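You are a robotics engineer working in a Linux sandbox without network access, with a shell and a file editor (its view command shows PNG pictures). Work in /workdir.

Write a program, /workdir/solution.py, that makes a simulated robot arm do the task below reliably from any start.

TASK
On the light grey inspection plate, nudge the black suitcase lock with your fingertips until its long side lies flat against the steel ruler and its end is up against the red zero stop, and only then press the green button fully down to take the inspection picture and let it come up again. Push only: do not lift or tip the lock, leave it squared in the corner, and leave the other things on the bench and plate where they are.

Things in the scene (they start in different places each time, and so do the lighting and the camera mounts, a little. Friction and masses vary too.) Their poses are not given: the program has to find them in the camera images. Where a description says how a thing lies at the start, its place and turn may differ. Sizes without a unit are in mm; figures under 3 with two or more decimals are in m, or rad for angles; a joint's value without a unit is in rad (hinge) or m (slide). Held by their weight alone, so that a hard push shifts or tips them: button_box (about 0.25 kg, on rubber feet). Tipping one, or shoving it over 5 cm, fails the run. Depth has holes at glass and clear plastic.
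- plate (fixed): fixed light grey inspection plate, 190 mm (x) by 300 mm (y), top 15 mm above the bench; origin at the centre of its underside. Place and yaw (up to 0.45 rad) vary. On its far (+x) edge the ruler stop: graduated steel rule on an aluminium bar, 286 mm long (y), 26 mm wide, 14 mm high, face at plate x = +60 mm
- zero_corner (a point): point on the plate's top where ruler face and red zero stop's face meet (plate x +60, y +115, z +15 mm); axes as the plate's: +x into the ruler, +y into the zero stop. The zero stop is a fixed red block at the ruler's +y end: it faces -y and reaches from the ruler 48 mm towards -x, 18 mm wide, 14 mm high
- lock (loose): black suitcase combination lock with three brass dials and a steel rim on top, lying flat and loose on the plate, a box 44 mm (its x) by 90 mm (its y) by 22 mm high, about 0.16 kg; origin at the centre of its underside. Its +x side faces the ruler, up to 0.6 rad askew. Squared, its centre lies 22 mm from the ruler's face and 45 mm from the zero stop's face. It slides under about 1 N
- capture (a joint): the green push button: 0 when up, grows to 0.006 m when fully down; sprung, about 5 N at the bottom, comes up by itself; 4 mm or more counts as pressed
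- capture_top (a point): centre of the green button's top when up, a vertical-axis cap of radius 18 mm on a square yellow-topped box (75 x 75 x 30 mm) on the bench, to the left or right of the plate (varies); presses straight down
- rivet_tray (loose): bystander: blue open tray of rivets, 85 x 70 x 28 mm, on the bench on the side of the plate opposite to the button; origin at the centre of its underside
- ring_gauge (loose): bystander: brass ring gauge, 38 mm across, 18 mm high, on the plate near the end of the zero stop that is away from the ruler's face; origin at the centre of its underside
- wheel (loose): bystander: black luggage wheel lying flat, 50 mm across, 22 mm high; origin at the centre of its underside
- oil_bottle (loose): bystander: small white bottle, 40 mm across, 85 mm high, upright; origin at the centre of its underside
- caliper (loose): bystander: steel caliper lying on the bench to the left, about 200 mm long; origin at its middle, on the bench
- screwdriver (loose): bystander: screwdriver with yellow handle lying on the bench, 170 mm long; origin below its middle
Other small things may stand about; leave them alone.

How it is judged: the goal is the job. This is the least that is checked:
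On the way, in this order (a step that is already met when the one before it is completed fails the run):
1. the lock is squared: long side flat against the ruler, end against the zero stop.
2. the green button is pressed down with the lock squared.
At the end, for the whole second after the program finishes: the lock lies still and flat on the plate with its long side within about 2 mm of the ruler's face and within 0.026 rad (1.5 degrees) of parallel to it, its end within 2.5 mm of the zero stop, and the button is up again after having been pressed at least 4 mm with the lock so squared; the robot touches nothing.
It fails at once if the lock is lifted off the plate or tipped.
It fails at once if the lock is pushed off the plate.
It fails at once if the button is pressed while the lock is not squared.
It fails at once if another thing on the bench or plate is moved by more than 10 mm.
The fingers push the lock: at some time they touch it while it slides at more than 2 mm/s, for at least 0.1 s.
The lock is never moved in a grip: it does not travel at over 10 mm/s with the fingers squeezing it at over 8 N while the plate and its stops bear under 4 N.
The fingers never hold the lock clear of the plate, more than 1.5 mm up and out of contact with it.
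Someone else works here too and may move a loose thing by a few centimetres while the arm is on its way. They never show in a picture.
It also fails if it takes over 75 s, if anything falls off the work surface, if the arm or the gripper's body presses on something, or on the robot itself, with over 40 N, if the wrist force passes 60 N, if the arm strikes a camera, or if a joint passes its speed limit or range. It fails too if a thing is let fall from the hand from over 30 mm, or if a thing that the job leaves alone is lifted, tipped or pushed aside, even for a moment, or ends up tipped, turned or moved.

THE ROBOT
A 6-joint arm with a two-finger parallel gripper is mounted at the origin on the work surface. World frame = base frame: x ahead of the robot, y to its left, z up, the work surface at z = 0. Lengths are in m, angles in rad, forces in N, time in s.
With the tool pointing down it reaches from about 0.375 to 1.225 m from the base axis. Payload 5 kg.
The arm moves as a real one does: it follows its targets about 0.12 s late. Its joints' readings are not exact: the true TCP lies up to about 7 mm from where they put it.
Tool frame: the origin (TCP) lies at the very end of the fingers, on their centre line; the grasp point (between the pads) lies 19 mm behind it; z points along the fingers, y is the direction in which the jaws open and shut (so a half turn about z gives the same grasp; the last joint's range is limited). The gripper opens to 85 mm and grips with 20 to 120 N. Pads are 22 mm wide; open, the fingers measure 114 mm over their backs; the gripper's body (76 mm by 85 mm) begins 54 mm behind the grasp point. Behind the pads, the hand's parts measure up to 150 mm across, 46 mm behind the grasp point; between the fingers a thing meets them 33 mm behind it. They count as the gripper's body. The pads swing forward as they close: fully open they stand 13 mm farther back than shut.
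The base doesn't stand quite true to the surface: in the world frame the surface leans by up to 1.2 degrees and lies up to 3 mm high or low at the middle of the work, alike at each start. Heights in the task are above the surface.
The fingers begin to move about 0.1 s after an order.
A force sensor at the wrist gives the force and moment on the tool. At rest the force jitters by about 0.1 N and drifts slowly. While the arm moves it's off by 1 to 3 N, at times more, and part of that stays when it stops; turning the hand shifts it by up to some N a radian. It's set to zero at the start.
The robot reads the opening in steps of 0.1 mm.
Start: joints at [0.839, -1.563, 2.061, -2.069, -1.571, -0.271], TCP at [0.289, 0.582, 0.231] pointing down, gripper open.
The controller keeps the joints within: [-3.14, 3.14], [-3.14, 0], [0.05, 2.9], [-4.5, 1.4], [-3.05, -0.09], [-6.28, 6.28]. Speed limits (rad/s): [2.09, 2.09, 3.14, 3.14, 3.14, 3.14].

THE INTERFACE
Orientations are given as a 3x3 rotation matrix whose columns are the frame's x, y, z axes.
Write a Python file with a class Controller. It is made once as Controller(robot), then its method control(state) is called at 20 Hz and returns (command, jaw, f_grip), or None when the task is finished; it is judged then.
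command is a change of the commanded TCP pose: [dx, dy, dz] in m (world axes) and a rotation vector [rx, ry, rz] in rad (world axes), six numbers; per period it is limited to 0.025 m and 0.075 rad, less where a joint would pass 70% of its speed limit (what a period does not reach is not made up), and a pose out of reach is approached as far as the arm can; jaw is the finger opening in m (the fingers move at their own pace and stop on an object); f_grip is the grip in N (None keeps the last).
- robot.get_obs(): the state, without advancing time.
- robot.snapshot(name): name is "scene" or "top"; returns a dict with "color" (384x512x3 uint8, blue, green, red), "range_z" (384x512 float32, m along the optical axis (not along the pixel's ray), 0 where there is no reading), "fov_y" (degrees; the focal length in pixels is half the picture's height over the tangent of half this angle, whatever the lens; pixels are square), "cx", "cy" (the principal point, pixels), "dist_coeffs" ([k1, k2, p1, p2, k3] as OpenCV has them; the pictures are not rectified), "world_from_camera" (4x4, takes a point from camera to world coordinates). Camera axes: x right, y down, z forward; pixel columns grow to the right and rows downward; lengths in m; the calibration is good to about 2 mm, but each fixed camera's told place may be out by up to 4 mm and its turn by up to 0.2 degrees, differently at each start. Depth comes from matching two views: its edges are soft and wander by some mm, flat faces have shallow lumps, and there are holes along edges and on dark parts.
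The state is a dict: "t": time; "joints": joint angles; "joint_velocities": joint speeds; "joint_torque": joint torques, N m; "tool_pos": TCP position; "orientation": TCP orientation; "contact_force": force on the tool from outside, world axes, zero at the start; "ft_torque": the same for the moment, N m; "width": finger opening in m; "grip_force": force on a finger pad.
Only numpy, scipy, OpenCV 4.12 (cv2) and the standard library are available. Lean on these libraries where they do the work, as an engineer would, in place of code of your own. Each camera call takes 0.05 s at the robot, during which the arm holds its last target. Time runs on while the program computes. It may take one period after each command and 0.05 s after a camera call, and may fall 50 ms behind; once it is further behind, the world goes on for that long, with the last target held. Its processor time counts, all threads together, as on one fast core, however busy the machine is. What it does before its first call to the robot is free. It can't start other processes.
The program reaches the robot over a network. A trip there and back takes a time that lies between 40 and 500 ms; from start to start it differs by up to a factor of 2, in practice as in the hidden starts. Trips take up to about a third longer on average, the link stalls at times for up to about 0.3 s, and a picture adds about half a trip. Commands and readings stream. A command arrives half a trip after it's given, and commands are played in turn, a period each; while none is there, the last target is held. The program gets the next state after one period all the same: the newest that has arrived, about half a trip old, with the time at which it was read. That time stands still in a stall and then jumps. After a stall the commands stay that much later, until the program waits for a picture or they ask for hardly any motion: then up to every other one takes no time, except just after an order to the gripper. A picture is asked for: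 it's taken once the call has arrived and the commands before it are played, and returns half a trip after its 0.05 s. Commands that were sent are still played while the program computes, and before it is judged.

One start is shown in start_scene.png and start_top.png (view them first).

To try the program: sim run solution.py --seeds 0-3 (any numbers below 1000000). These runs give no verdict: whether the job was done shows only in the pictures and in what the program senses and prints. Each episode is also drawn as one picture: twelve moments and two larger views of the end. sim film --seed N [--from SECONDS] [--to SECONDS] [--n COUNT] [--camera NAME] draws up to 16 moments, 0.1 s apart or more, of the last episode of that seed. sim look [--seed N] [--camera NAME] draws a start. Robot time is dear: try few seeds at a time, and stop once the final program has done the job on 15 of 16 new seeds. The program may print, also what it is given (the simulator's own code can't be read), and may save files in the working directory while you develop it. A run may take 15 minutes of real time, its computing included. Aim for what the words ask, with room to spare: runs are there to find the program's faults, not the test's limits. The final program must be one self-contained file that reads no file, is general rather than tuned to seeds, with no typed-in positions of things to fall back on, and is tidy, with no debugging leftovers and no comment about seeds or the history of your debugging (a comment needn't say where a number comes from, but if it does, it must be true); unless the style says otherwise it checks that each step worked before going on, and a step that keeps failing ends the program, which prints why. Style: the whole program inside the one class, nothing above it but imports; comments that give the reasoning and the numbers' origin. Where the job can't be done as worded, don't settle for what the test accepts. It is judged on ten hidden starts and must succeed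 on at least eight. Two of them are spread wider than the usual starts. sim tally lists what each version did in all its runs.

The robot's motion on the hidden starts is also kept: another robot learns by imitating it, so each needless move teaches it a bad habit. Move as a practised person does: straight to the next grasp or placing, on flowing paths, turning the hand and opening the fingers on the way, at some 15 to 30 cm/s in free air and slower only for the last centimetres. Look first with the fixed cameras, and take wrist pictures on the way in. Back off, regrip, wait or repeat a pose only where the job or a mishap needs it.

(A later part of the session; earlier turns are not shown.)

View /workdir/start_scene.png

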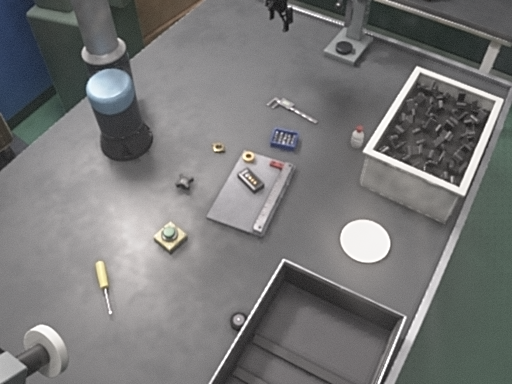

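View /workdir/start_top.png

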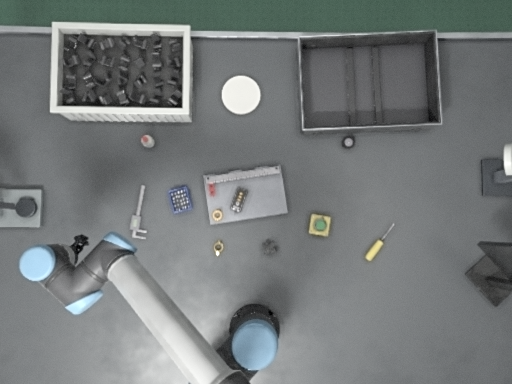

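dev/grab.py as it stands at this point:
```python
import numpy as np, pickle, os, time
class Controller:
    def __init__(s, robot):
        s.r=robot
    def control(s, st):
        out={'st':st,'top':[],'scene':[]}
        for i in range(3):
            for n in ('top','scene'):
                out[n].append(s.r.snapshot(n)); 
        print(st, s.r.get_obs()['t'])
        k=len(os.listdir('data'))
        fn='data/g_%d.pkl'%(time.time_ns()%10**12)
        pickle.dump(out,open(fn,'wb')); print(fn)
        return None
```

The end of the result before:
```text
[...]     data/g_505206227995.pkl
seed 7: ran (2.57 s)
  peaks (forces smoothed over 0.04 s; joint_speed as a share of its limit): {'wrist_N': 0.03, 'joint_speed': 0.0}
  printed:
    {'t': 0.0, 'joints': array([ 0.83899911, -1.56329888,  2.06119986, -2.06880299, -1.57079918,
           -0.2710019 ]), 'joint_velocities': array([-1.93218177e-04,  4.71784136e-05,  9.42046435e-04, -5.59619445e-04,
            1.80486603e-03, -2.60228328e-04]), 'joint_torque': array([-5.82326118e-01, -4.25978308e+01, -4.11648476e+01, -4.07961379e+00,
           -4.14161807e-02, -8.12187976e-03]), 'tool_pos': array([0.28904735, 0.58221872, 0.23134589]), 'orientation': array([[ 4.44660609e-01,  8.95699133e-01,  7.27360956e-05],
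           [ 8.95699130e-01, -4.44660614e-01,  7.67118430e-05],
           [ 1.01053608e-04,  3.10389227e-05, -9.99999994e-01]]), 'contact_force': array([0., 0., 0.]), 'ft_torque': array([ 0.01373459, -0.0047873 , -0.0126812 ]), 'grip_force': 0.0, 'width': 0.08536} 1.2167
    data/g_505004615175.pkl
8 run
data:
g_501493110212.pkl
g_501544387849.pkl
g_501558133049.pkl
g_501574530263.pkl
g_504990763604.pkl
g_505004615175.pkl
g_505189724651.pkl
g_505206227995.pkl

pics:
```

```bash
cd /workdir/data; i=0; for f in 501544387849 501493110212 501574530263 501558133049 504990763604 505189724651 505206227995 505004615175; do mv g_$f.pkl s$i.pkl; i=$((i+1)); done; cd ..
cat > dev/v1.py <<'E'
import pickle,numpy as np,cv2
np.set_printoptions(precision=4,suppress=True)
rows=[];rows2=[]
for i in range(8):
    d=pickle.load(open(f'data/s{i}.pkl','rb'))
    if i<2:
      for n in('top','scene'):
        s=d[n][0]; print(n,{k:v for k,v in s.items() if k not in('color','range_z')})
    rows.append(cv2.resize(d['top'][0]['color'][120:280,136:376],None,fx=2.5,fy=2.5,interpolation=cv2.INTER_CUBIC))
    rows2.append(cv2.resize(d['scene'][0]['color'][110:270,130:370],None,fx=2.5,fy=2.5,interpolation=cv2.INTER_CUBIC))
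cv2.imwrite('pics/a.png',np.vstack([np.hstack(rows[i:i+2]) for i in range(0,8,2)]))
cv2.imwrite('pics/b.png',np.vstack([np.hstack(rows2[i:i+2]) for i in range(0,8,2)]))
E
python3 dev/v1.py
```

View /workdir/pics/a.png

View /workdir/pics/b.png

```text
top {'fov_y': 42.76623962693997, 'cx': 259.5859975769758, 'cy': 192.90878468107206, 'dist_coeffs': array([0.0716, 0.    , 0.    , 0.    , 0.    ]), 'world_from_camera': array([[ 0.0124, -0.9962,  0.0861,  0.356 ],
       [-0.9998, -0.0111,  0.0157, -0.0339],
       [-0.0147, -0.0863, -0.9962,  1.9079],
       [ 0.    ,  0.    ,  0.    ,  1.    ]])}
scene {'fov_y': 42.905335154733656, 'cx': 254.04982869847487, 'cy': 191.06395059476773, 'dist_coeffs': array([-0.1217,  0.    ,  0.    ,  0.    ,  0.    ]), 'world_from_camera': array([[ 0.8241,  0.4465, -0.3486,  1.0456],
       [ 0.5665, -0.6455,  0.5123, -0.795 ],
       [ 0.0037, -0.6197, -0.7849,  1.2623],
       [ 0.    ,  0.    ,  0.    ,  1.    ]])}
top {'fov_y': 42.76623962693997, 'cx': 259.5859975769758, 'cy': 192.90878468107206, 'dist_coeffs': array([0.0716, 0.    , 0.    , 0.    , 0.    ]), 'world_from_camera': array([[ 0.0143, -0.9959,  0.0889,  0.3577],
       [-0.9999, -0.0143,  0.0006, -0.0138],
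       [ 0.0006, -0.0889, -0.996 ,  1.8917],
       [ 0.    ,  0.    ,  0.    ,  1.    ]])}
scene {'fov_y': 42.905335154733656, 'cx': 254.04982869847487, 'cy': 191.06395059476773, 'dist_coeffs': array([-0.1217,  0.    ,  0.    ,  0.    ,  0.    ]), 'world_from_camera': array([[ 0.847 ,  0.4197, -0.3262,  1.0289],
       [ 0.5315, -0.682 ,  0.5024, -0.7748],
       [-0.0117, -0.5989, -0.8007,  1.2651],
       [ 0.    ,  0.    ,  0.    ,  1.    ]])}
```

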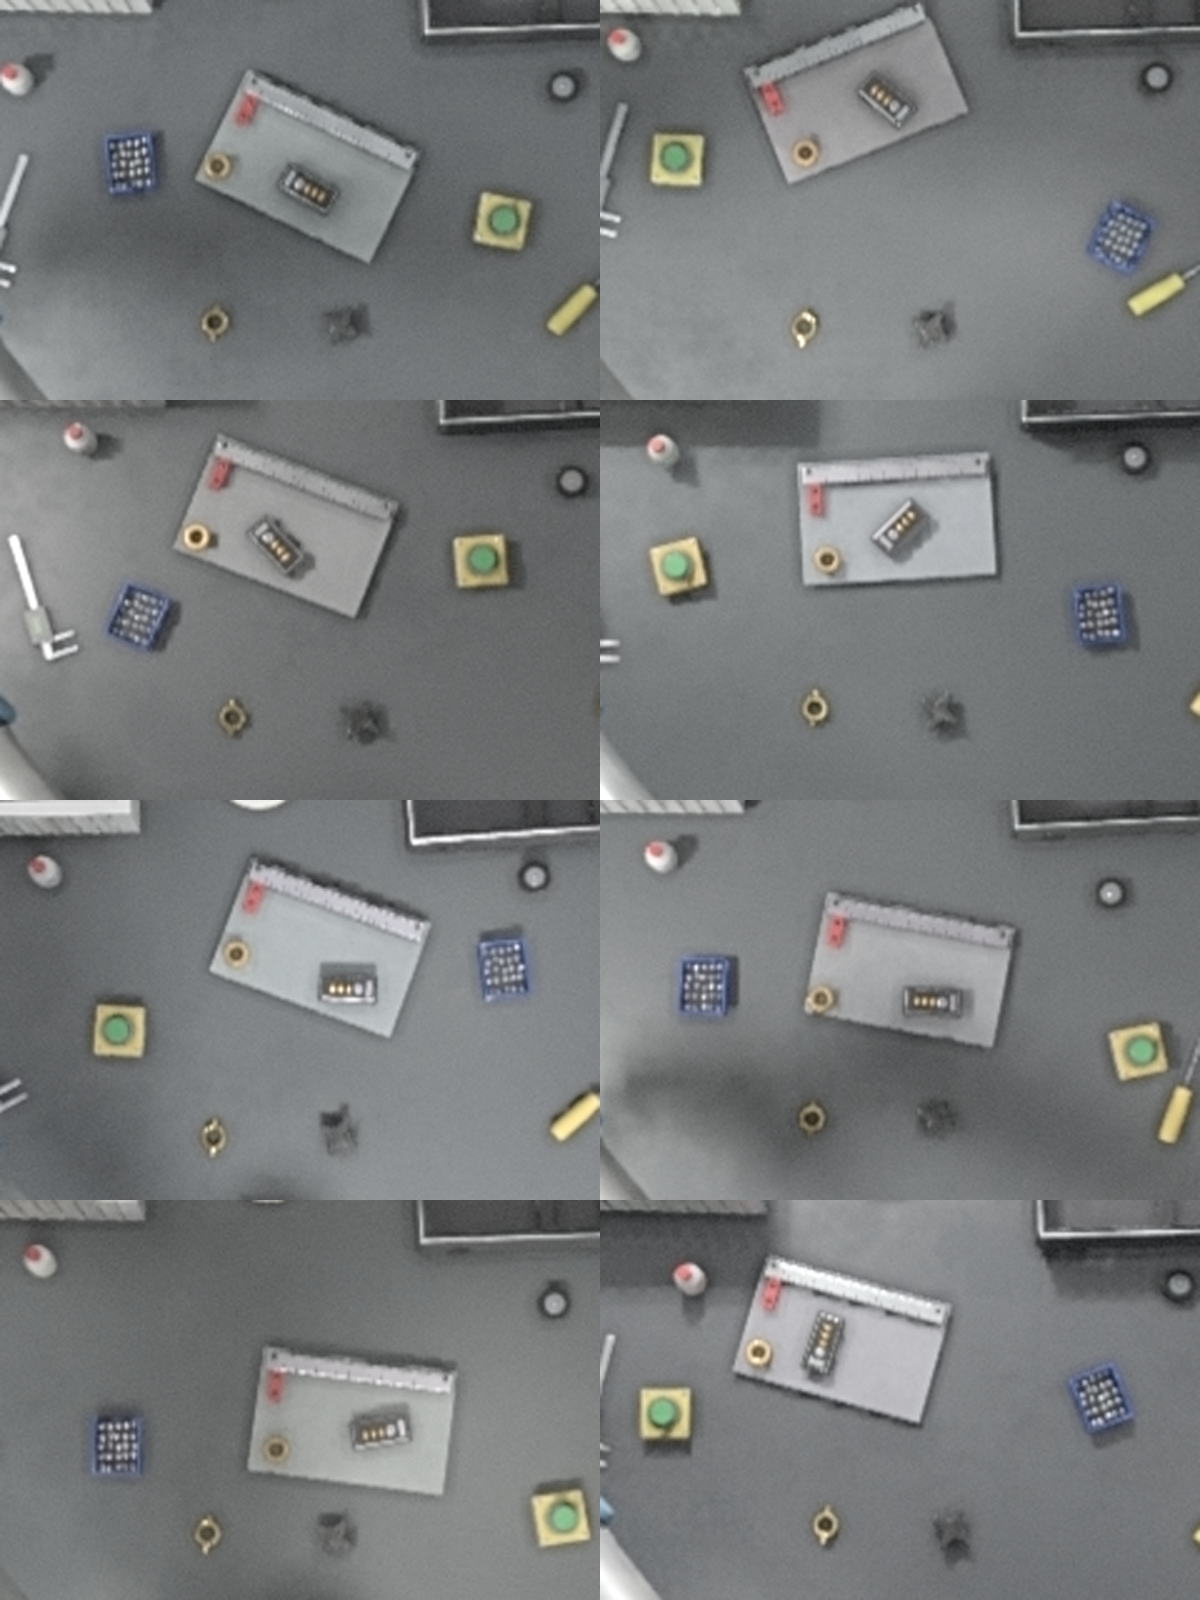

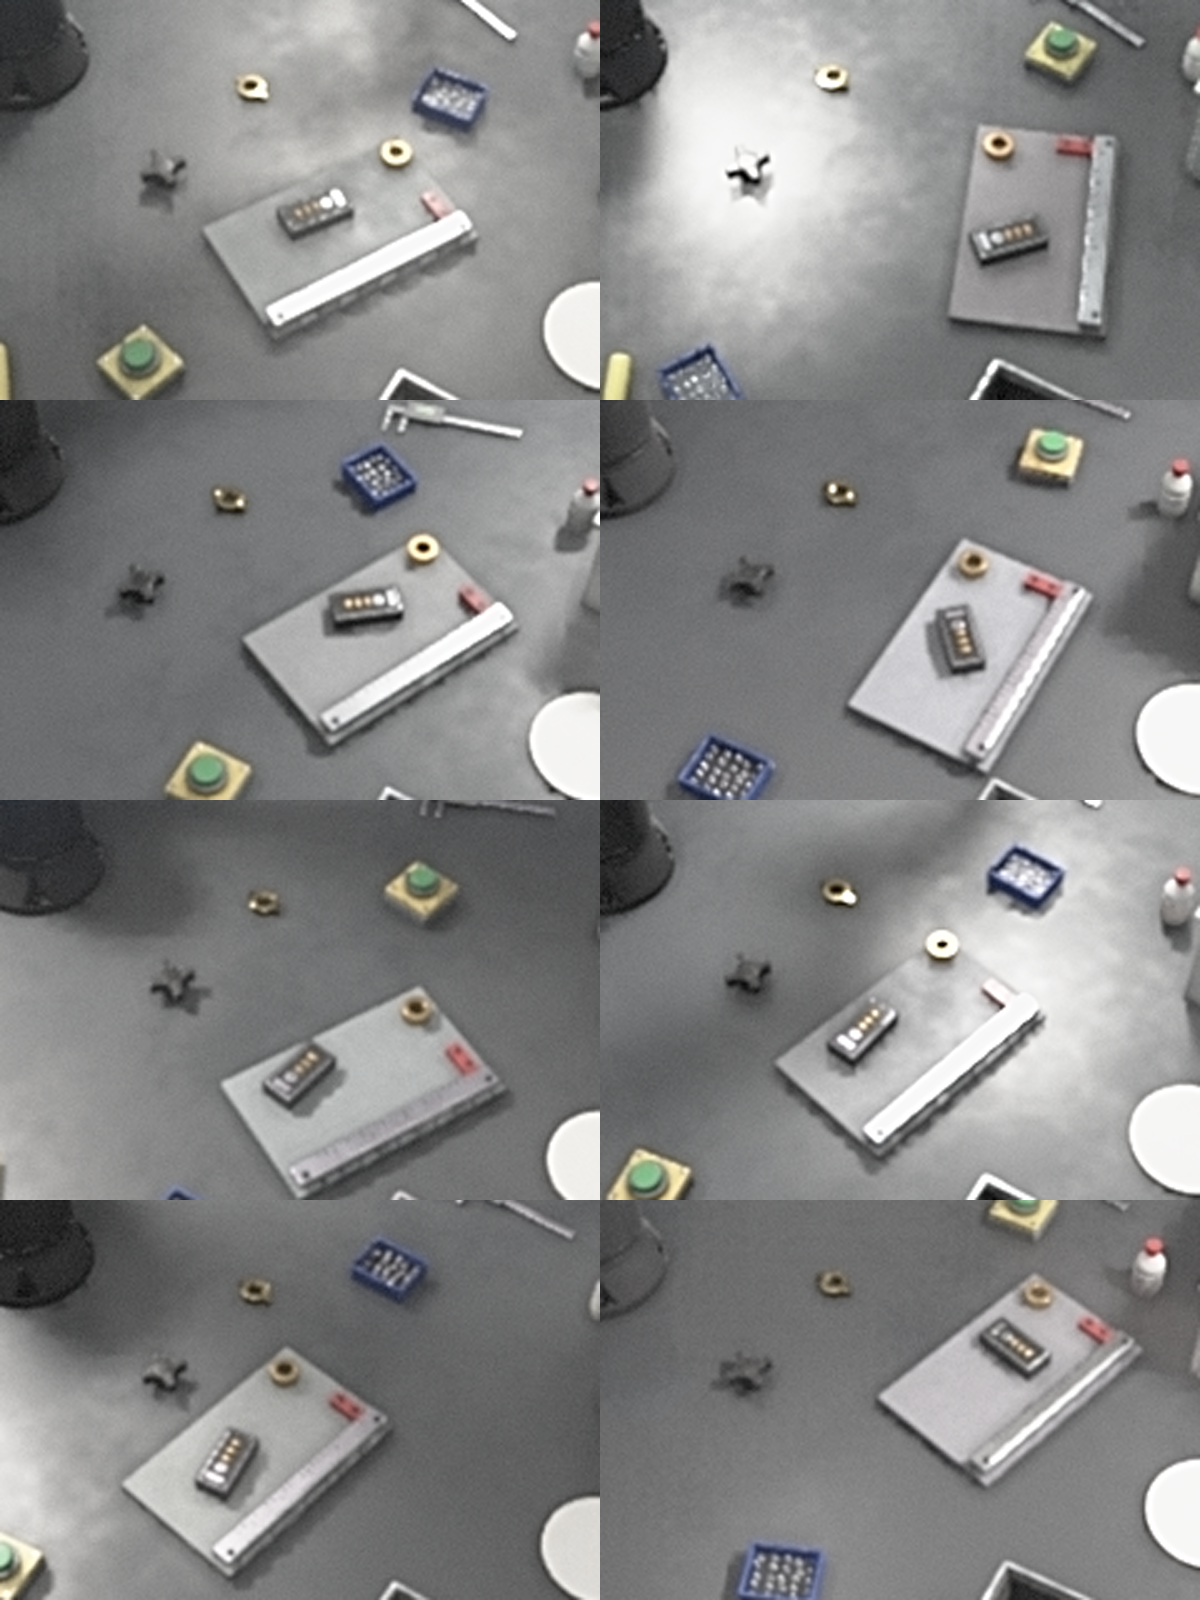

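```bash
cd /workdir; cat > dev/u.py <<'E'
import pickle,numpy as np,cv2
np.set_printoptions(precision=4,suppress=True,linewidth=160)
def K(s):
    f=192/np.tan(np.radians(s['fov_y'])/2); return np.array([[f,0,s['cx']],[0,f,s['cy']],[0,0,1]])
def cloud(s):
    u,v=np.meshgrid(np.arange(512.),np.arange(384.))
    n=cv2.undistortPoints(np.stack([u,v],-1).reshape(-1,1,2),K(s),s['dist_coeffs']).reshape(384,512,2)
    z=s['range_z']; p=np.dstack([n*z[...,None],z]); T=s['world_from_camera']
    P=p@T[:3,:3].T+T[:3,3]; P[z<=0]=np.nan; return P
def proj(s,P):
    T=s['world_from_camera']; p=(P-T[:3,3])@T[:3,:3]; n=p[...,:2]/p[...,2:]
    n=n*(1+s['dist_coeffs'][0]*(n**2).sum(-1,keepdims=True)); k=K(s)
    return n*k[0,0]+k[:2,2]
E
cat > dev/v2.py <<'E'
from u import *
rows=[]
for i in (0,1,5,7):
    d=pickle.load(open(f'data/s{i}.pkl','rb'))
    r=[]
    for n,sl in(('top',np.s_[120:280,156:356]),('scene',np.s_[110:270,140:340])):
        P=cloud(d[n][0]); z=P[...,2]
        z2=cloud(d[n][1])[...,2]; print(i,n,np.nanstd((z-z2)[sl]),np.nanmedian(z[sl]), np.std(d[n][0]['color'][sl].astype(float)-d[n][1]['color'][sl]))
        im=cv2.applyColorMap(np.clip((np.nan_to_num(z)+.01)/.06*255,0,255).astype(np.uint8),cv2.COLORMAP_TURBO); im[np.isnan(z)]=0
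        r.append(cv2.resize(im[sl],None,fx=3,fy=3,interpolation=cv2.INTER_NEAREST))
    rows.append(np.hstack(r))
cv2.imwrite('pics/a.png',np.vstack(rows))
E
python3 dev/v2.py
```

View /workdir/pics/a.png

```text
0 top 0.0074426032159015465 0.005053933752977358 2.7800139341107313
0 scene 0.004575077300953796 0.008992556082568104 2.9217661588276806
1 top 0.007451195844605987 -0.0005940383540651295 2.542509084351601
1 scene 0.00458359293387543 -0.0031256585503716128 2.7898061195694814
5 top 0.007563119011213081 0.00043455859506091876 2.672320996808325
5 scene 0.004451631527169 0.0006196394711965869 2.811216921832469
7 top 0.007488486616688612 0.0024887331391336698 2.5963391130456275
7 scene 0.00439119525478201 0.0007708018586001231 3.0426855192678604
```

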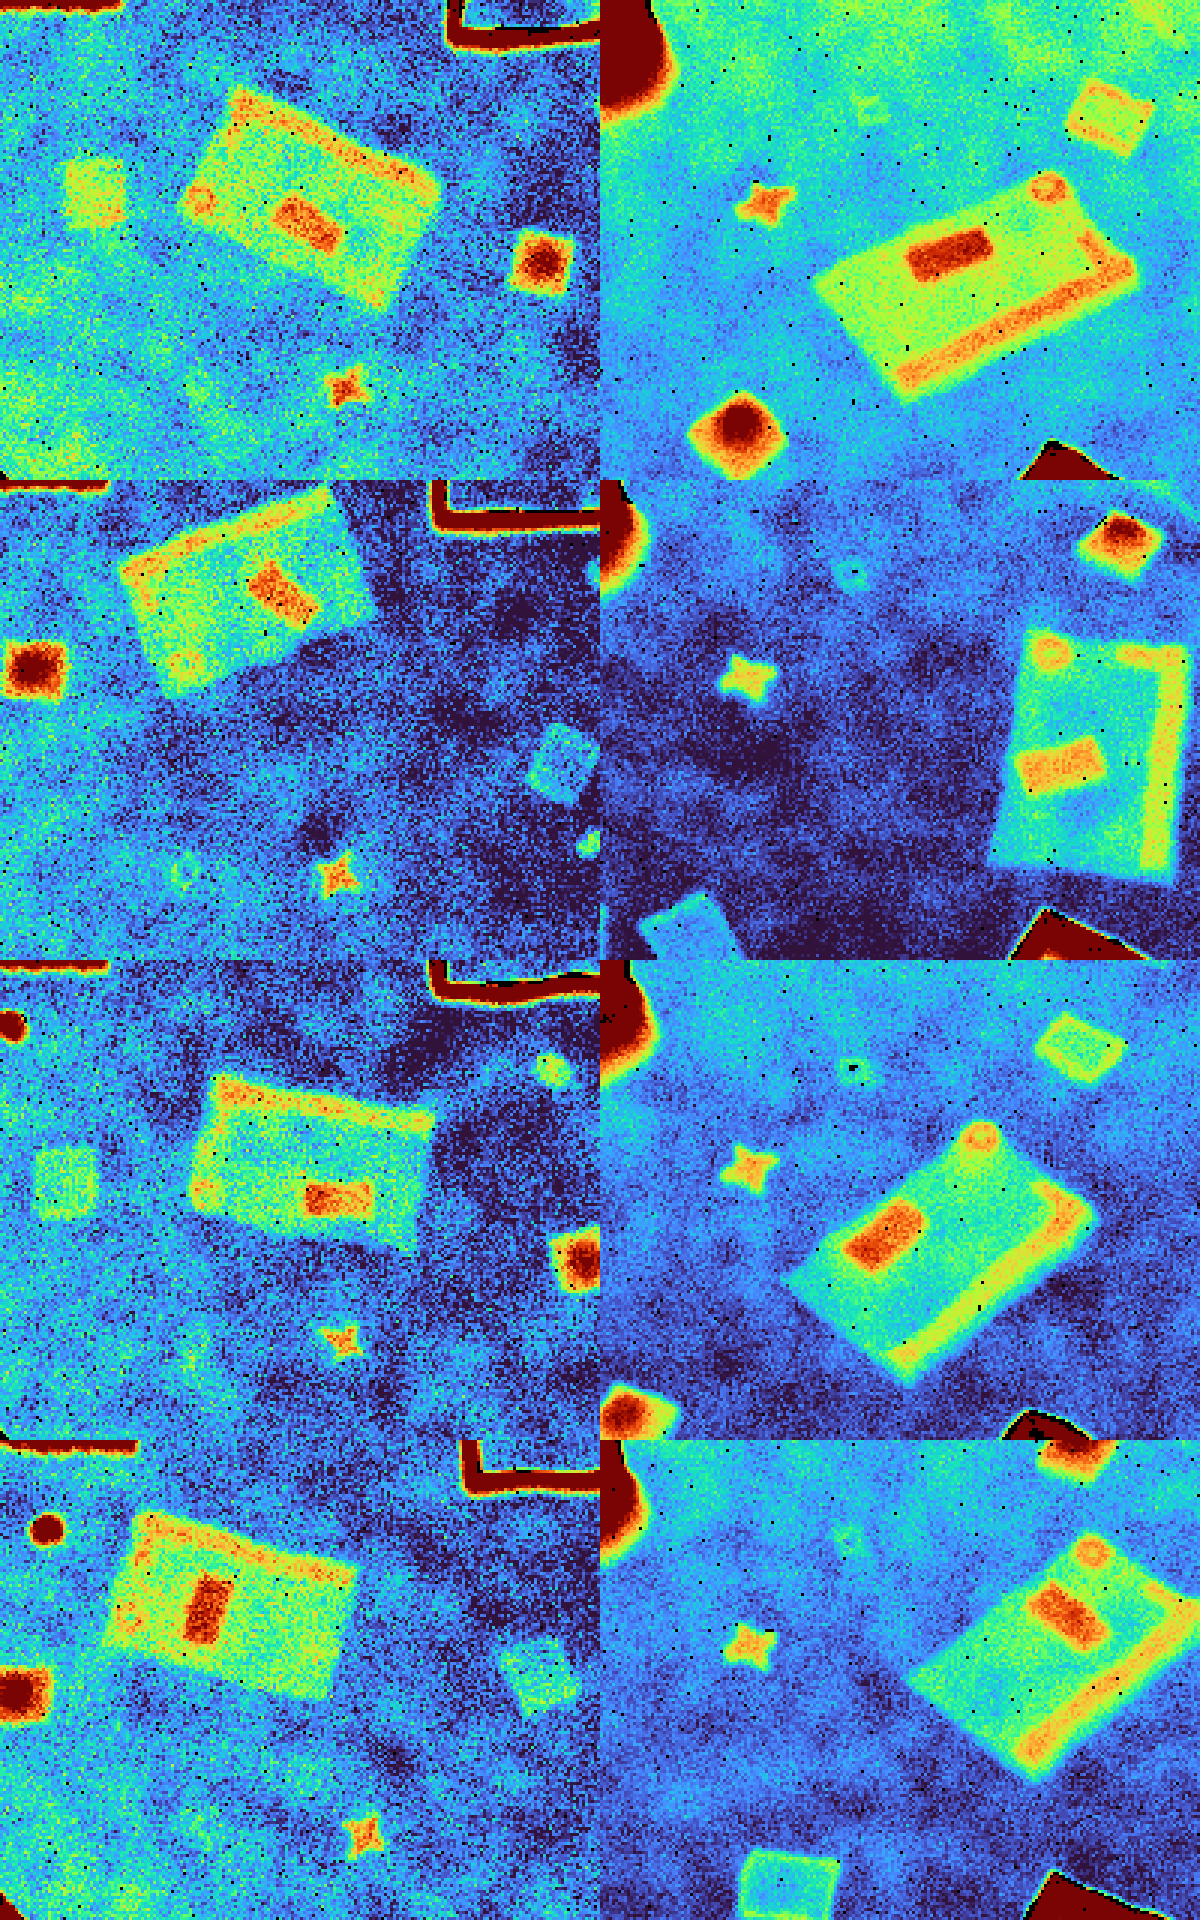

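```bash
cd /workdir; cat > dev/v3.py <<'E'
from u import *
rows=[]
for i in range(8):
    d=pickle.load(open(f'data/s{i}.pkl','rb'))
    for n in('top','scene'):
      o=[]
      for s in d[n][:2]:
        P=cloud(s).reshape(-1,3); P=P[np.isfinite(P[:,2])]
        P=P[(abs(P[:,0]-.6)<.3)&(abs(P[:,1])<.5)&(abs(P[:,2])<.03)]
        A=np.c_[P[:,0]-.6,P[:,1],np.ones(len(P))]; m=np.ones(len(P),bool)
        for k in range(6):
            c=np.linalg.lstsq(A[m],P[m,2],rcond=None)[0]; m=abs(A@c-P[:,2])<.008
        o.append(c*1000)
      print(i,n,*o)
    s=d['top'][0]; c=s['color'].astype(float); g=cv2.GaussianBlur(c[...,1]-np.maximum(c[...,0],c[...,2]),(0,0),2)
    g[:60]=0
    v,u=np.unravel_index(g.argmax(),g.shape); print('  green',g.max(),c[v,u],np.nanmean(cloud(s)[v-2:v+3,u-2:u+3],(0,1)))
d=pickle.load(open(f'data/s3.pkl','rb'))
a=np.mean([s['color'] for s in d['top']],0)[135:205,150:305]; b=np.mean([s['color'] for s in d['scene']],0)[115:265,195:350]
cv2.imwrite('pics/a.png',cv2.resize(np.vstack([a,b]),None,fx=7,fy=7,interpolation=cv2.INTER_CUBIC))
E
python3 dev/v3.py
```

View /workdir/pics/a.png

```text
0 top [-7.129  13.3746  2.5416] [-7.5307 14.0342  2.5444]
0 scene [-1.2324 15.428   6.0897] [-0.5493 15.2207  6.1327]
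  green 34.90684855288194 [118. 158. 109.] [ 0.4626 -0.2976  0.0513]
1 top [-3.0047 16.3002 -2.5975] [-4.7426 15.6509 -2.8658]
1 scene [-1.2082 13.9424 -4.9828] [-1.3943 15.1815 -4.7105]
  green 39.414843951360254 [118. 164. 109.] [0.5575 0.3425 0.058 ]
2 top [-5.0883 15.8581  0.3176] [-5.548  15.6672  0.0998]
2 scene [-3.7154 16.2787  1.3122] [-4.0077 15.815   1.0812]
  green 38.61177190226145 [108. 154. 100.] [ 0.5462 -0.2391  0.0501]
3 top [-8.3424  9.3387 -1.8757] [-7.6215  9.5904 -2.0494]
3 scene [-1.807  11.785   0.1403] [-1.7566 11.8916 -0.0582]
  green 43.141408370760324 [150. 203. 140.] [0.519  0.3477 0.0522]
4 top [-4.3897 15.1746 -2.1482] [-5.1116 14.3745 -1.62  ]
4 scene [-4.0995 12.1226  2.0303] [-3.3743 12.5745  1.8816]
  green 37.848172040784746 [117. 162. 106.] [0.4737 0.2824 0.0552]
5 top [-5.0852 13.781  -1.5568] [-5.5808 13.4795 -1.7747]
5 scene [-2.6106 11.5047 -2.2659] [-3.5455 11.7686 -2.1036]
  green 41.19939165933102 [137. 185. 126.] [ 0.4065 -0.3641  0.0505]
6 top [-5.4419 10.4693 -5.0456] [-6.7275 10.526  -5.0522]
6 scene [-3.3807 13.0073  4.9057] [-3.8642 12.9662  4.8385]
  green 42.6985383410066 [143. 194. 135.] [ 0.339  -0.3948  0.0455]
7 top [-2.1033 13.0097  0.3149] [-2.1039 12.6767  0.0112]
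7 scene [-4.3241 14.3366 -1.6041] [-3.4716 13.4818 -1.7249]
  green 43.796434887517535 [139. 190. 127.] [0.4658 0.3867 0.0597]
[ WARN:0@0.885] global loadsave.cpp:1063 imwrite_ Unsupported depth image for selected encoder is fallbacked to CV_8U.
```

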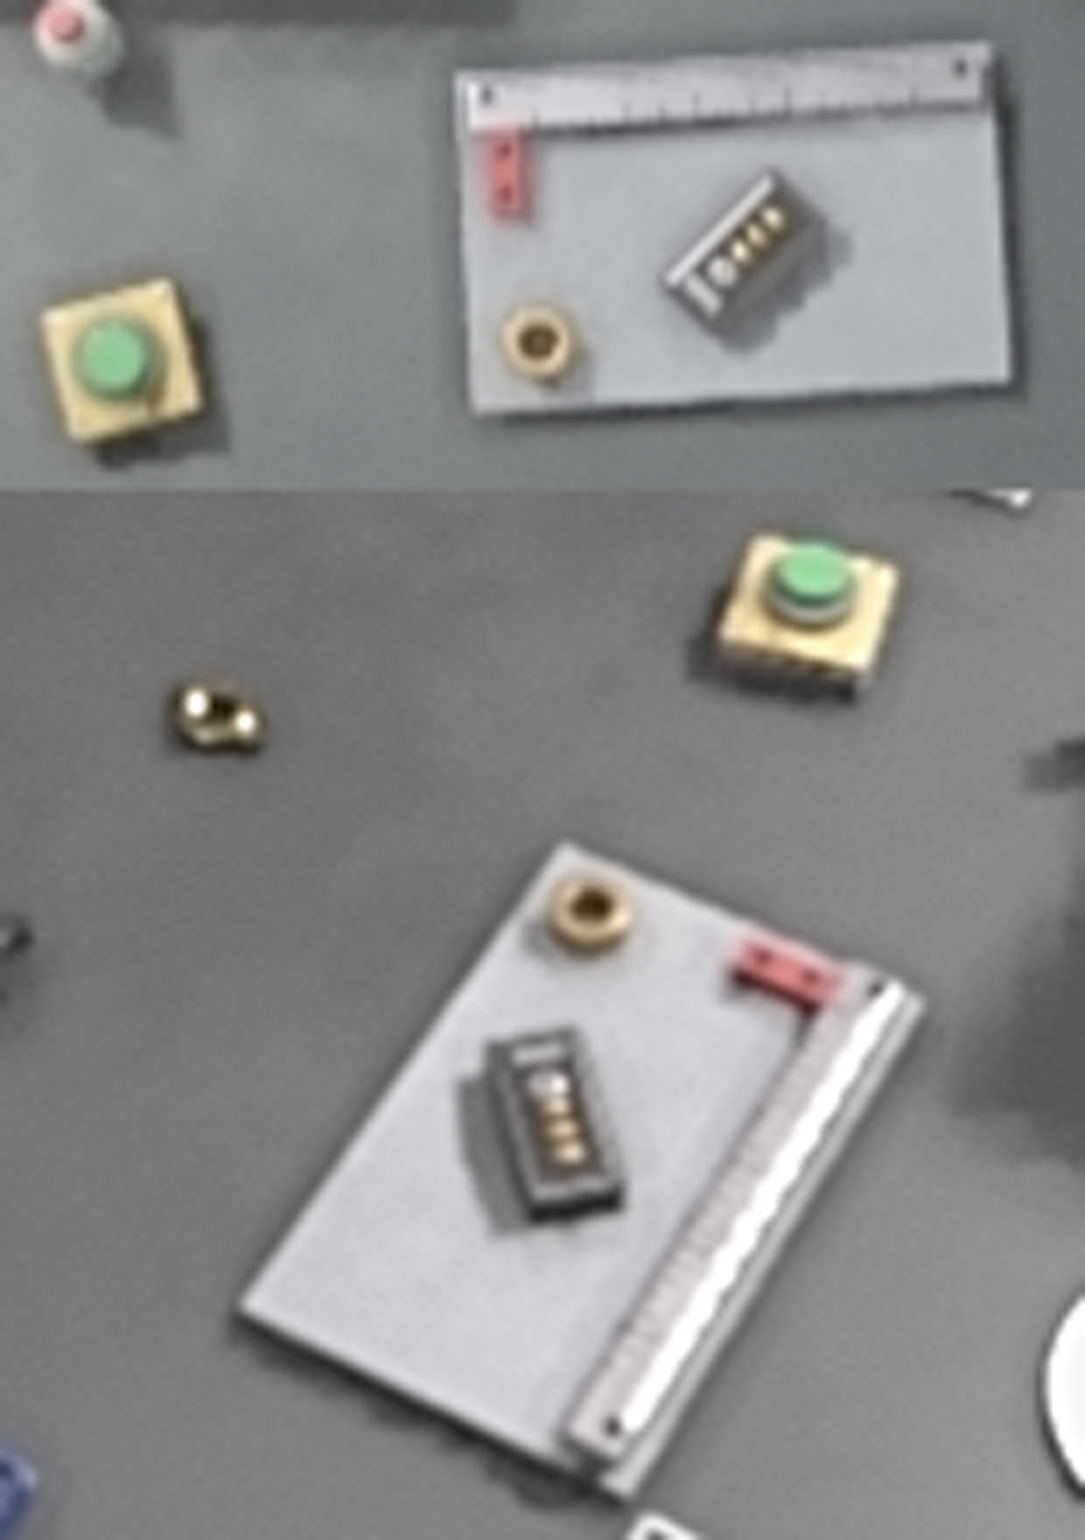

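```bash
cd /workdir; sed -i 's/range(3)/range(1)/; s/print(st, s.r.get_obs()\[.t.\])/print(s.r.get_obs()["t"])/' dev/grab.py
cat > dev/ren.py <<'E'
import sys,re,os
seed=None
for l in sys.stdin:
    m=re.match(r'seed (\d+)',l)
    if m: seed=m[1]
    m=re.search(r'data/(\w)_\d+\.pkl',l)
    if m: os.rename(m[0],f"data/{'s' if m[1]=='g' else m[1]}{seed}.pkl")
    else: print(l,end='')
E
sim run dev/grab.py --seeds 8-39 | python3 dev/ren.py | grep -v -e peaks -e printed | paste - - | head -40
```

```text
seed 8: ran (1.79 s)	    0.4333
seed 9: ran (1.64 s)	    0.3
seed 10: ran (1.62 s)	    0.2833
seed 11: ran (1.71 s)	    0.3583
seed 12: ran (1.82 s)	    0.4417
seed 13: ran (1.77 s)	    0.4083
seed 14: ran (1.68 s)	    0.3417
seed 15: ran (1.74 s)	    0.3917
seed 16: ran (1.66 s)	    0.3167
seed 17: ran (1.68 s)	    0.3417
seed 18: ran (1.8 s)	    0.4333
seed 19: ran (1.79 s)	    0.45
seed 20: ran (1.81 s)	    0.4333
seed 21: ran (1.79 s)	    0.4333
seed 22: ran (1.78 s)	    0.4167
seed 23: ran (1.72 s)	    0.3583
seed 24: ran (1.86 s)	    0.475
seed 25: ran (1.79 s)	    0.4333
seed 26: ran (1.64 s)	    0.3
seed 27: ran (1.68 s)	    0.3333
seed 28: ran (1.75 s)	    0.3917
seed 29: ran (1.65 s)	    0.3167
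seed 30: ran (1.79 s)	    0.4333
seed 31: ran (1.66 s)	    0.3167
seed 32: ran (1.77 s)	    0.4083
seed 33: ran (1.77 s)	    0.4167
seed 34: ran (1.74 s)	    0.3833
seed 35: ran (1.8 s)	    0.4167
seed 36: ran (1.77 s)	    0.4083
seed 37: ran (1.64 s)	    0.3
seed 38: ran (1.82 s)	    0.4417
seed 39: ran (1.72 s)	    0.3583
32 run
```

```bash
cd /workdir; ls data | wc -l; cat > dev/per.py <<'E'
import cv2
import numpy as np
from scipy.optimize import least_squares
from scipy.special import expit


class Per:
    PLATE_H=.015; LOCK=np.array([.022,.045]); LOCK_H=.022
    FIXTURE=(((0,0),(.095,.150),0,.015),((.073,0),(.013,.143),.015,.029),((.036,.124),(.024,.009),.015,.029))
    SOFT=.0022
    def __init__(self): self.cams={}
    @staticmethod
    def rot(a):
        return np.array([[np.cos(a),-np.sin(a)],[np.sin(a),np.cos(a)]])
    def local(self,pose,xy): return (xy-pose[:2])@self.rot(pose[2])
    def world(self,pose,xy): return np.asarray(xy)@self.rot(pose[2]).T+pose[:2]
    def view(self,name,shot):
        z=shot['range_z']; T=shot['world_from_camera']
        if name not in self.cams:
            rows,cols=z.shape
            f=rows/2/np.tan(np.radians(shot['fov_y'])/2)
            K=np.array([[f,0,shot['cx']],[0,f,shot['cy']],[0,0,1]])
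            px=np.dstack(np.meshgrid(np.arange(cols),np.arange(rows))).astype(np.float32)
            n=cv2.undistortPoints(px.reshape(-1,1,2),K,np.asarray(shot['dist_coeffs'])).reshape(rows,cols,2)
            ray=np.dstack([n,np.ones_like(z)])@T[:3,:3].T
            eye=T[:3,3]
            P=(eye+ray[::3,::3]*z[::3,::3,None]).reshape(-1,3)
            P=P[(abs(P[:,0]-.6)<.3)&(abs(P[:,1])<.5)&(abs(P[:,2])<.03)]
            A=np.c_[P[:,:2],np.ones(len(P))]; m=np.ones(len(P),bool)
            for k in range(8):
                c=np.linalg.lstsq(A[m],P[m,2],rcond=None)[0]; m=abs(A@c-P[:,2])<.008
            drop=ray[...,2]-ray[...,:2]@c[:2]; eh=eye[2]-eye[:2]@c[:2]-c[2]
            slope=ray[...,:2]/drop[...,None]
            self.cams[name]=dict(bench=c,drop=drop,eh=eh,slope=slope,foot=eye[:2]-slope*eh)
        cam=self.cams[name]
        h=np.where(z>0,cam['eh']+cam['drop']*z,np.nan)
        tall=cv2.dilate((h>.075).astype(np.uint8),np.ones((7,7),np.uint8))>0
        return dict(cam,h=h,ok=(z>0)&~tall,color=shot['color'])
    def patch(self,v,pose,half,h):
        m=v['ok']&(abs(v['foot'][...,0]-pose[0])<.3)&(abs(v['foot'][...,1]-pose[1])<.3)
        foot,slope,hh=v['foot'][m],v['slope'][m],v['h'][m]
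        k=(abs(self.local(pose,foot+slope*h))<half).all(1)
        return foot[k],slope[k],hh[k]
    def block(self,foot,slope,pose,centre,half,h0,h1):
        f=self.local(pose,foot)-centre; s=slope@self.rot(pose[2]); hit=0; tot=0
        for h in h1-(h1-h0)*np.array([0,1/2,5/6]):
            d=expit((half-abs(f+s*h))/self.SOFT); hit=np.maximum(hit,d[:,0]*d[:,1]); tot=tot+hit
        return tot*(h1-h0)/3
    def fixture(self,foot,slope,pose):
        return sum(self.block(foot,slope,pose,*b) for b in self.FIXTURE)
    def search(self,xy,h,model,radius,cell,yaws):
        lo=xy.min(0)-radius; ij=np.rint((xy-lo)/cell).astype(int); n=int(radius/cell)
        shape=tuple(ij.max(0)+n+1); flat=np.ravel_multi_index(ij.T,shape)
        cnt,tot=(np.bincount(flat,w,np.prod(shape)).reshape(shape).astype(np.float32) for w in(None,h))
        g=np.mgrid[-n:n+1,-n:n+1].reshape(2,-1).T*cell; best=(-np.inf,)
        t0=model(g).reshape(2*n+1,-1).astype(np.float32)
        for a in yaws:
            t=cv2.warpAffine(t0,cv2.getRotationMatrix2D((n,n),np.degrees(a),1),t0.shape)
            sc=2*cv2.matchTemplate(tot,t,cv2.TM_CCORR)-cv2.matchTemplate(cnt,t*t,cv2.TM_CCORR)
            _,top,_,at=cv2.minMaxLoc(sc)
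            if top>best[0]: best=(top,np.r_[lo+(np.array(at[::-1])+n)*cell,a])
        return best[1]
    def find_plate(self,views):
        v=views[0]; xy=v['foot']+v['slope']*self.PLATE_H
        m=v['ok']&(abs(xy[...,0]-.62)<.4)&(abs(xy[...,1])<.55)&(v['h']>-.02)
        guess=self.search(xy[m],np.minimum(v['h'][m],.035),lambda g:self.fixture(g,0*g,np.zeros(3)),.185,.008,np.arange(-.9,.91,.1))
        out=[]
        for v in views:
            foot,slope,h=self.patch(v,guess,(.12,.175),self.PLATE_H)
            q=self.local(guess,foot+slope*self.PLATE_H)
            k=~((q[:,0]>-.075)&(q[:,0]<.04)&(q[:,1]>-.13)&(q[:,1]<.095))
            foot,slope,h=foot[k],slope[k],h[k]
            r=least_squares(lambda p:self.fixture(foot,slope,p)+p[3]-h,np.r_[guess,0],loss='cauchy',f_scale=.008,x_scale=[1,1,8,1],ftol=1e-4,max_nfev=12)
            out.append(r.x); v['plate']=r.x
        return out
    def find_lock(self,views):
        parts=[]
        for v in views:
            p=v['plate']; foot,slope,h=self.patch(v,p,(.125,.17),.03)
            parts.append((self.local(p,foot),slope@self.rot(p[2]),h-p[3]))
        foot,slope,h=(np.concatenate(a) for a in zip(*parts))
        base=self.fixture(foot,slope,np.zeros(3)); top=self.PLATE_H+self.LOCK_H
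        shape=((0,0),self.LOCK,self.PLATE_H,top); xy=foot+slope*(top-.004)
        guess=self.search(xy,h-base,lambda g:self.block(g,0*g,np.zeros(3),*shape),.056,.004,np.arange(-np.pi/2,np.pi/2,np.pi/16))
        k=(abs(self.local(guess,xy))<self.LOCK+.025).all(1); foot,slope,h,base=foot[k],slope[k],h[k],base[k]
        def res(p):
            b=self.block(foot,slope,p,*shape)
            return base+b*(top-base)/self.LOCK_H+p[3]-h
        r=least_squares(res,np.r_[guess,0],loss='soft_l1',f_scale=.006,x_scale=[1,1,30,1],ftol=1e-4,max_nfev=12)
        return r.x
E
cat > dev/t1.py <<'E'
from u import *; from per import *; import time
cv2.setNumThreads(1)
D=[];L=[];ims=[]
for i in range(40):
    d=pickle.load(open(f'data/s{i}.pkl','rb')); p=Per(); t=time.process_time()
    V=[p.view(n,d[n][0]) for n in('top','scene')]; t1=time.process_time()
    a,b=p.find_plate(V); t2=time.process_time()
    l=p.find_lock(V); t3=time.process_time()
    la,lb=p.find_lock(V[:1]),p.find_lock(V[1:]); S=np.array([1000,1000,57.3,1000])
    dl=(la-lb); dl[2]=(dl[2]+np.pi/2)%np.pi-np.pi/2
    print(i,(a*S).round(1),((a-b)*S).round(1),'lock',(l*S).round(1),(dl*S).round(1),np.diff([t,t1,t2,t3]).round(2))
    D.append(np.r_[(a-b)*S,[1000*v['bench']@[a[0],a[1],1] for v in V]]);L.append(dl*S)
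    if i<12:
      for n,v in zip(('top','scene'),V):
        g=np.dstack(np.meshgrid(np.arange(.12,-.12,-.001),np.arange(.175,-.175,-.001),indexing='ij'))
        w=p.world(v['plate'],g); z=w@v['bench'][:2]+v['bench'][2]+.033
        im=cv2.remap(v['color'],proj(d[n][0],np.dstack([w,z])).astype(np.float32),None,cv2.INTER_CUBIC)
        sq=np.array([[1,1],[1,-1],[-1,-1],[-1,1]])
        for q in [sq*b_[1]+b_[0] for b_ in p.FIXTURE[1:]]+[p.world(l,sq*p.LOCK)]:
            cv2.polylines(im,[np.rint(np.c_[.175-q[:,1],.12-q[:,0]]*1000).astype(np.int32)],True,(0,255,0))
        ims.append(im)
D=np.array(D);print(D.mean(0),D.std(0),np.mean(L,0),np.std(L,0));print(np.corrcoef(D.T))
cv2.imwrite('pics/a.png',np.vstack([np.hstack(ims[i:i+4]) for i in range(0,24,4)]))
E
OMP_NUM_THREADS=1 OPENBLAS_NUM_THREADS=1 python3 dev/t1.py
```

View /workdir/pics/a.png

```text
40
0 [549.4  -2.6 -24.9  -0.3] [-2.2 -1.   0.   1. ] lock [-33.7 -16.   -8.3  -1.1] [-3.1  4.   1.4 -3.2] [0.04 0.05 0.01]
1 [668.8  74.4  22.   -1.1] [-1.3  3.7 -0.4 -0.7] lock [-30.8 -41.  -62.2  -0.8] [2.9 2.7 2.4 2.4] [0.04 0.05 0.01]
2 [604.3  58.5 -21.2  -0.9] [ 7.6 -0.9 -0.5  0.9] lock [-36.    1.1 -26.2  -0.2] [-3.8 -0.1  3.3 -0.8] [0.03 0.05 0.01]
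3 [603.2  12.4   4.3  -0.2] [ 1.6 -1.8  0.1  0.9] lock [-15.   -5.5  39.8  -0.7] [-1.1  1.5  4.6  1. ] [0.03 0.05 0.01]
4 [595.9 -30.  -20.8  -0.5] [ 3.5  2.8 -0.   0.5] lock [-45.9 -63.7  15.    0.9] [-2.8 -0.6 -4.1  2.7] [0.04 0.05 0.01]
5 [538.3 -12.7 -10.5  -1.3] [ 2.8  2.7  0.  -0.2] lock [-43.6 -43.    6.8   1.3] [ 1.1  2.5  6.7 -2.5] [0.03 0.05 0.01]
6 [483.9 -81.   -6.9  -0.2] [ 1.9 -0.1 -0.2  0. ] lock [-13.1 -42.3  19.5  -0.1] [-1.8  2.8 -0.6  0.2] [0.03 0.05 0.01]
7 [592.9 121.3 -14.   -0.9] [ 0.2 -2.4  0.2  0.5] lock [-16.3  24.4 -91.9   0.9] [1.6 3.  1.4 3.2] [0.04 0.05 0.01]
8 [628.8 162.1  15.2  -1.3] [-5.  -0.3 -0.2 -0.6] lock [-20.8 -13.1 -24.1   1.1] [-0.3  2.8  0.5  0.8] [0.03 0.05 0.01]
9 [629.6   4.5  14.6  -0.5] [ 6.3 -1.   0.4  0.5] lock [-19.2 -13.3 -22.2   0.3] [-1.9  3.5  0.   0.4] [0.03 0.06 0.01]
10 [593.8 -42.2 -18.2  -1.1] [-7.3  0.2  0.1 -0.8] lock [-26.3 -50.7 -87.7   0.8] [ 5.6  3.1  3.6 -2.1] [0.03 0.05 0.01]
11 [524.4  -7.  -24.   -0.6] [-0.9  6.7  0.5  0. ] lock [-34.6 -54.2  57.2   1.5] [ 3.8 -5.2 -3.8 -3. ] [0.04 0.05 0.01]
12 [495.6 119.5 -17.   -0.1] [-2.3  9.3 -0.6  0.3] lock [-13.3  42.3 -31.1  -0.8] [ 0.4 -3.1  6.2 -2.7] [0.04 0.05 0.01]
13 [517.8  64.8 -12.9   0.2] [ 5.8  4.5 -0.6  0.6] lock [-22.8 -40.1 -78.    0.8] [ 1.  -0.5 -0.8 -3.4] [0.04 0.05 0.01]
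14 [524.8  66.3  18.8  -0.2] [ 2.4  0.7 -0.7  1. ] lock [-24.4 -16.4  16.9  -0.1] [ 1.5 -1.2  1.9 -2.8] [0.03 0.05 0.01]
15 [556.3 -82.3 -23.6  -0.3] [-2.7 -0.1 -0.1  0.2] lock [-17.3  34.2   0.3  -0.2] [-0.1 -0.3 -1.4  0.9] [0.04 0.05 0.01]
16 [465.7  94.4  -8.    0.5] [-8.9 -8.5 -0.5  0.6] lock [-30.2 -57.3   3.7  -0.4] [ 0.5  4.2 -3.5  1.9] [0.03 0.05 0.01]
17 [506.6  66.9  -7.2  -0.3] [-6.9  4.6 -1.  -0.8] lock [-48.4 -43.9  -9.1  -0.9] [ 3.1  2.9  8.7 -0.1] [0.03 0.05 0.01]
18 [465.9 -49.8 -22.2   0.4] [-1.1 -0.8 -0.9  0.2] lock [-31.3  12.6 -74.3   0.1] [-1.9 -7.7  6.   2.4] [0.03 0.05 0.01]
19 [584.   61.4 -23.   -0.4] [ 7.3  3.9 -0.6  1. ] lock [-35.  -19.4  -5.1   0.2] [ 0.2 -6.7  0.3 -2.4] [0.04 0.05 0.01]
20 [509.3  67.9   0.2   0.6] [-2.8 -2.2 -0.8  1.5] lock [-53.7  -3.6  -0.2   0.1] [-1.7  1.9 -7.5 -1.8] [0.03 0.06 0.01]
21 [583.6  94.1 -21.7  -0. ] [ 6.3  4.1 -0.6  0.7] lock [-18.5 -68.5  59.5   0.5] [ 7.4 -7.1 -3.3 -1.4] [0.04 0.05 0.01]
22 [629.5  23.4   7.4  -0.9] [ 6.7 -2.3 -0.6  0.4] lock [-11.   31.7  15.2  -0.1] [-6.4  5.1  4.1 -0.2] [0.04 0.06 0.01]
23 [508.2 126.6 -19.8  -1. ] [ 4.6 -4.1  0.3 -1. ] lock [-14.9 -75.7  18.9   0.6] [-1.4 -5.4 -1.9 -0.1] [0.03 0.05 0.01]
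24 [503.6  69.4   1.   -0.2] [-0.5  1.5  0.9 -0. ] lock [-36.4 -41.7 -92.6  -0.8] [-0.8  4.3  0.6 -1.2] [0.03 0.05 0.01]
25 [584.8 -75.9  -6.8  -2. ] [-2.   1.9  1.  -0.9] lock [-28.4 -74.6 -16.1   0.5] [-1.4 -0.8 -5.1 -2.9] [0.03 0.05 0.01]
26 [ 486.9 -129.7   10.    -0.9] [-3.5 -0.3 -0.5 -1.8] lock [-33.  -72.5 -87.7   0.4] [ 2.1  1.4 -1.1 -0.5] [0.03 0.05 0.01]
27 [575.5  10.6  -9.   -0.1] [-1.9 -4.  -0.1  1.3] lock [-59.3 -38.6  -2.6   0. ] [-4.9  4.3 -5.3 -1.2] [0.03 0.05 0.01]
28 [528.5 129.8 -24.   -0.4] [ 1.3 -2.5 -1.   0.4] lock [-19.7 -42.8 -14.8  -0.6] [-0.6 -3.7  1.1  0.3] [0.03 0.05 0.01]
29 [601.7 -60.8 -11.5  -0.8] [-2.6  5.7  0.5 -0.1] lock [-26.  -72.2  51.9   1.1] [-1.7 -1.1  2.3 -0.1] [0.03 0.05 0.01]
30 [601.6  32.2   4.4  -0.6] [-6.2 -2.6  0.2  1.2] lock [-28.2 -53.1  -8.1   0.4] [-4.  -1.3  1.2 -1.9] [0.03 0.06 0.01]
31 [590.3 -59.4  -1.4  -0.6] [ 9.4  8.8 -0.5  0.9] lock [  0.5 -56.5  -0.7   0.2] [-5.7  2.7 -0.9 -0.1] [0.03 0.05 0.01]
32 [510.6  18.8  -9.6  -0.4] [ 2.9  9.8 -1.3  0.6] lock [-16.3  27.4 -38.3  -1. ] [-4.4 -1.4  1.   0.5] [0.03 0.05 0.01]
33 [508.7 120.6 -12.5   0.2] [-1.2 -3.8 -0.3 -0.3] lock [-17.4 -12.4 -52.9  -0.5] [-2.2  1.1 -4.1 -1.1] [0.03 0.05 0.01]
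34 [523.8  51.8   6.4   1.5] [ 4.   6.  -1.7  2.4] lock [-51.  -72.4  12.3  -1.2] [-3.7 -7.8  0.4 -1.5] [0.03 0.05 0.01]
35 [587.1  83.   21.9  -0.5] [ 1.1  4.2 -1.1  0.8] lock [ -6.5  37.1 -21.    0.8] [-5.  -0.1  5.1 -1.2] [0.03 0.05 0.01]
36 [582.5  90.1  -5.1  -0.8] [-5.9 -1.4 -0.8  0.1] lock [-18.5 -81.2 -17.2   0.4] [ 4.1  0.8  0.5 -0.8] [0.03 0.05 0.01]
37 [565.   92.2  11.   -1.4] [-1.2  5.5  0.7  0.3] lock [-46.8 -69.   -0.7   1.5] [-1.2  1.8  4.6 -0.9] [0.03 0.05 0.01]
38 [594.4  69.9   6.   -1.2] [10.8  7.2 -1.1 -0.2] lock [ -7.8 -56.9 -20.1   0.5] [-3.5  1.1  5.7  0.8] [0.04 0.05 0.01]
39 [600.2 -97.9  -9.9   0.2] [-2.9 -1.3  1.1  1.9] lock [ 6.6  3.1 -1.6 -0. ] [-4.   1.7  6.3 -0.6] [0.04 0.05 0.01]
[ 0.4314  1.3068 -0.2625  0.3308  0.8811 -0.1716] [4.7168 4.104  0.6378 0.8205 4.2128 3.3508] [-0.8542  0.1304  0.9109 -0.5751] [3.0836 3.5019 3.7268 1.6831]
[[ 1.      0.358  -0.2221  0.225  -0.1194  0.0477]
 [ 0.358   1.     -0.2156 -0.0211 -0.3282 -0.0024]
 [-0.2221 -0.2156  1.     -0.1801 -0.0886 -0.3367]
 [ 0.225  -0.0211 -0.1801  1.      0.1394  0.356 ]
 [-0.1194 -0.3282 -0.0886  0.1394  1.      0.0023]
 [ 0.0477 -0.0024 -0.3367  0.356   0.0023  1.    ]]
```

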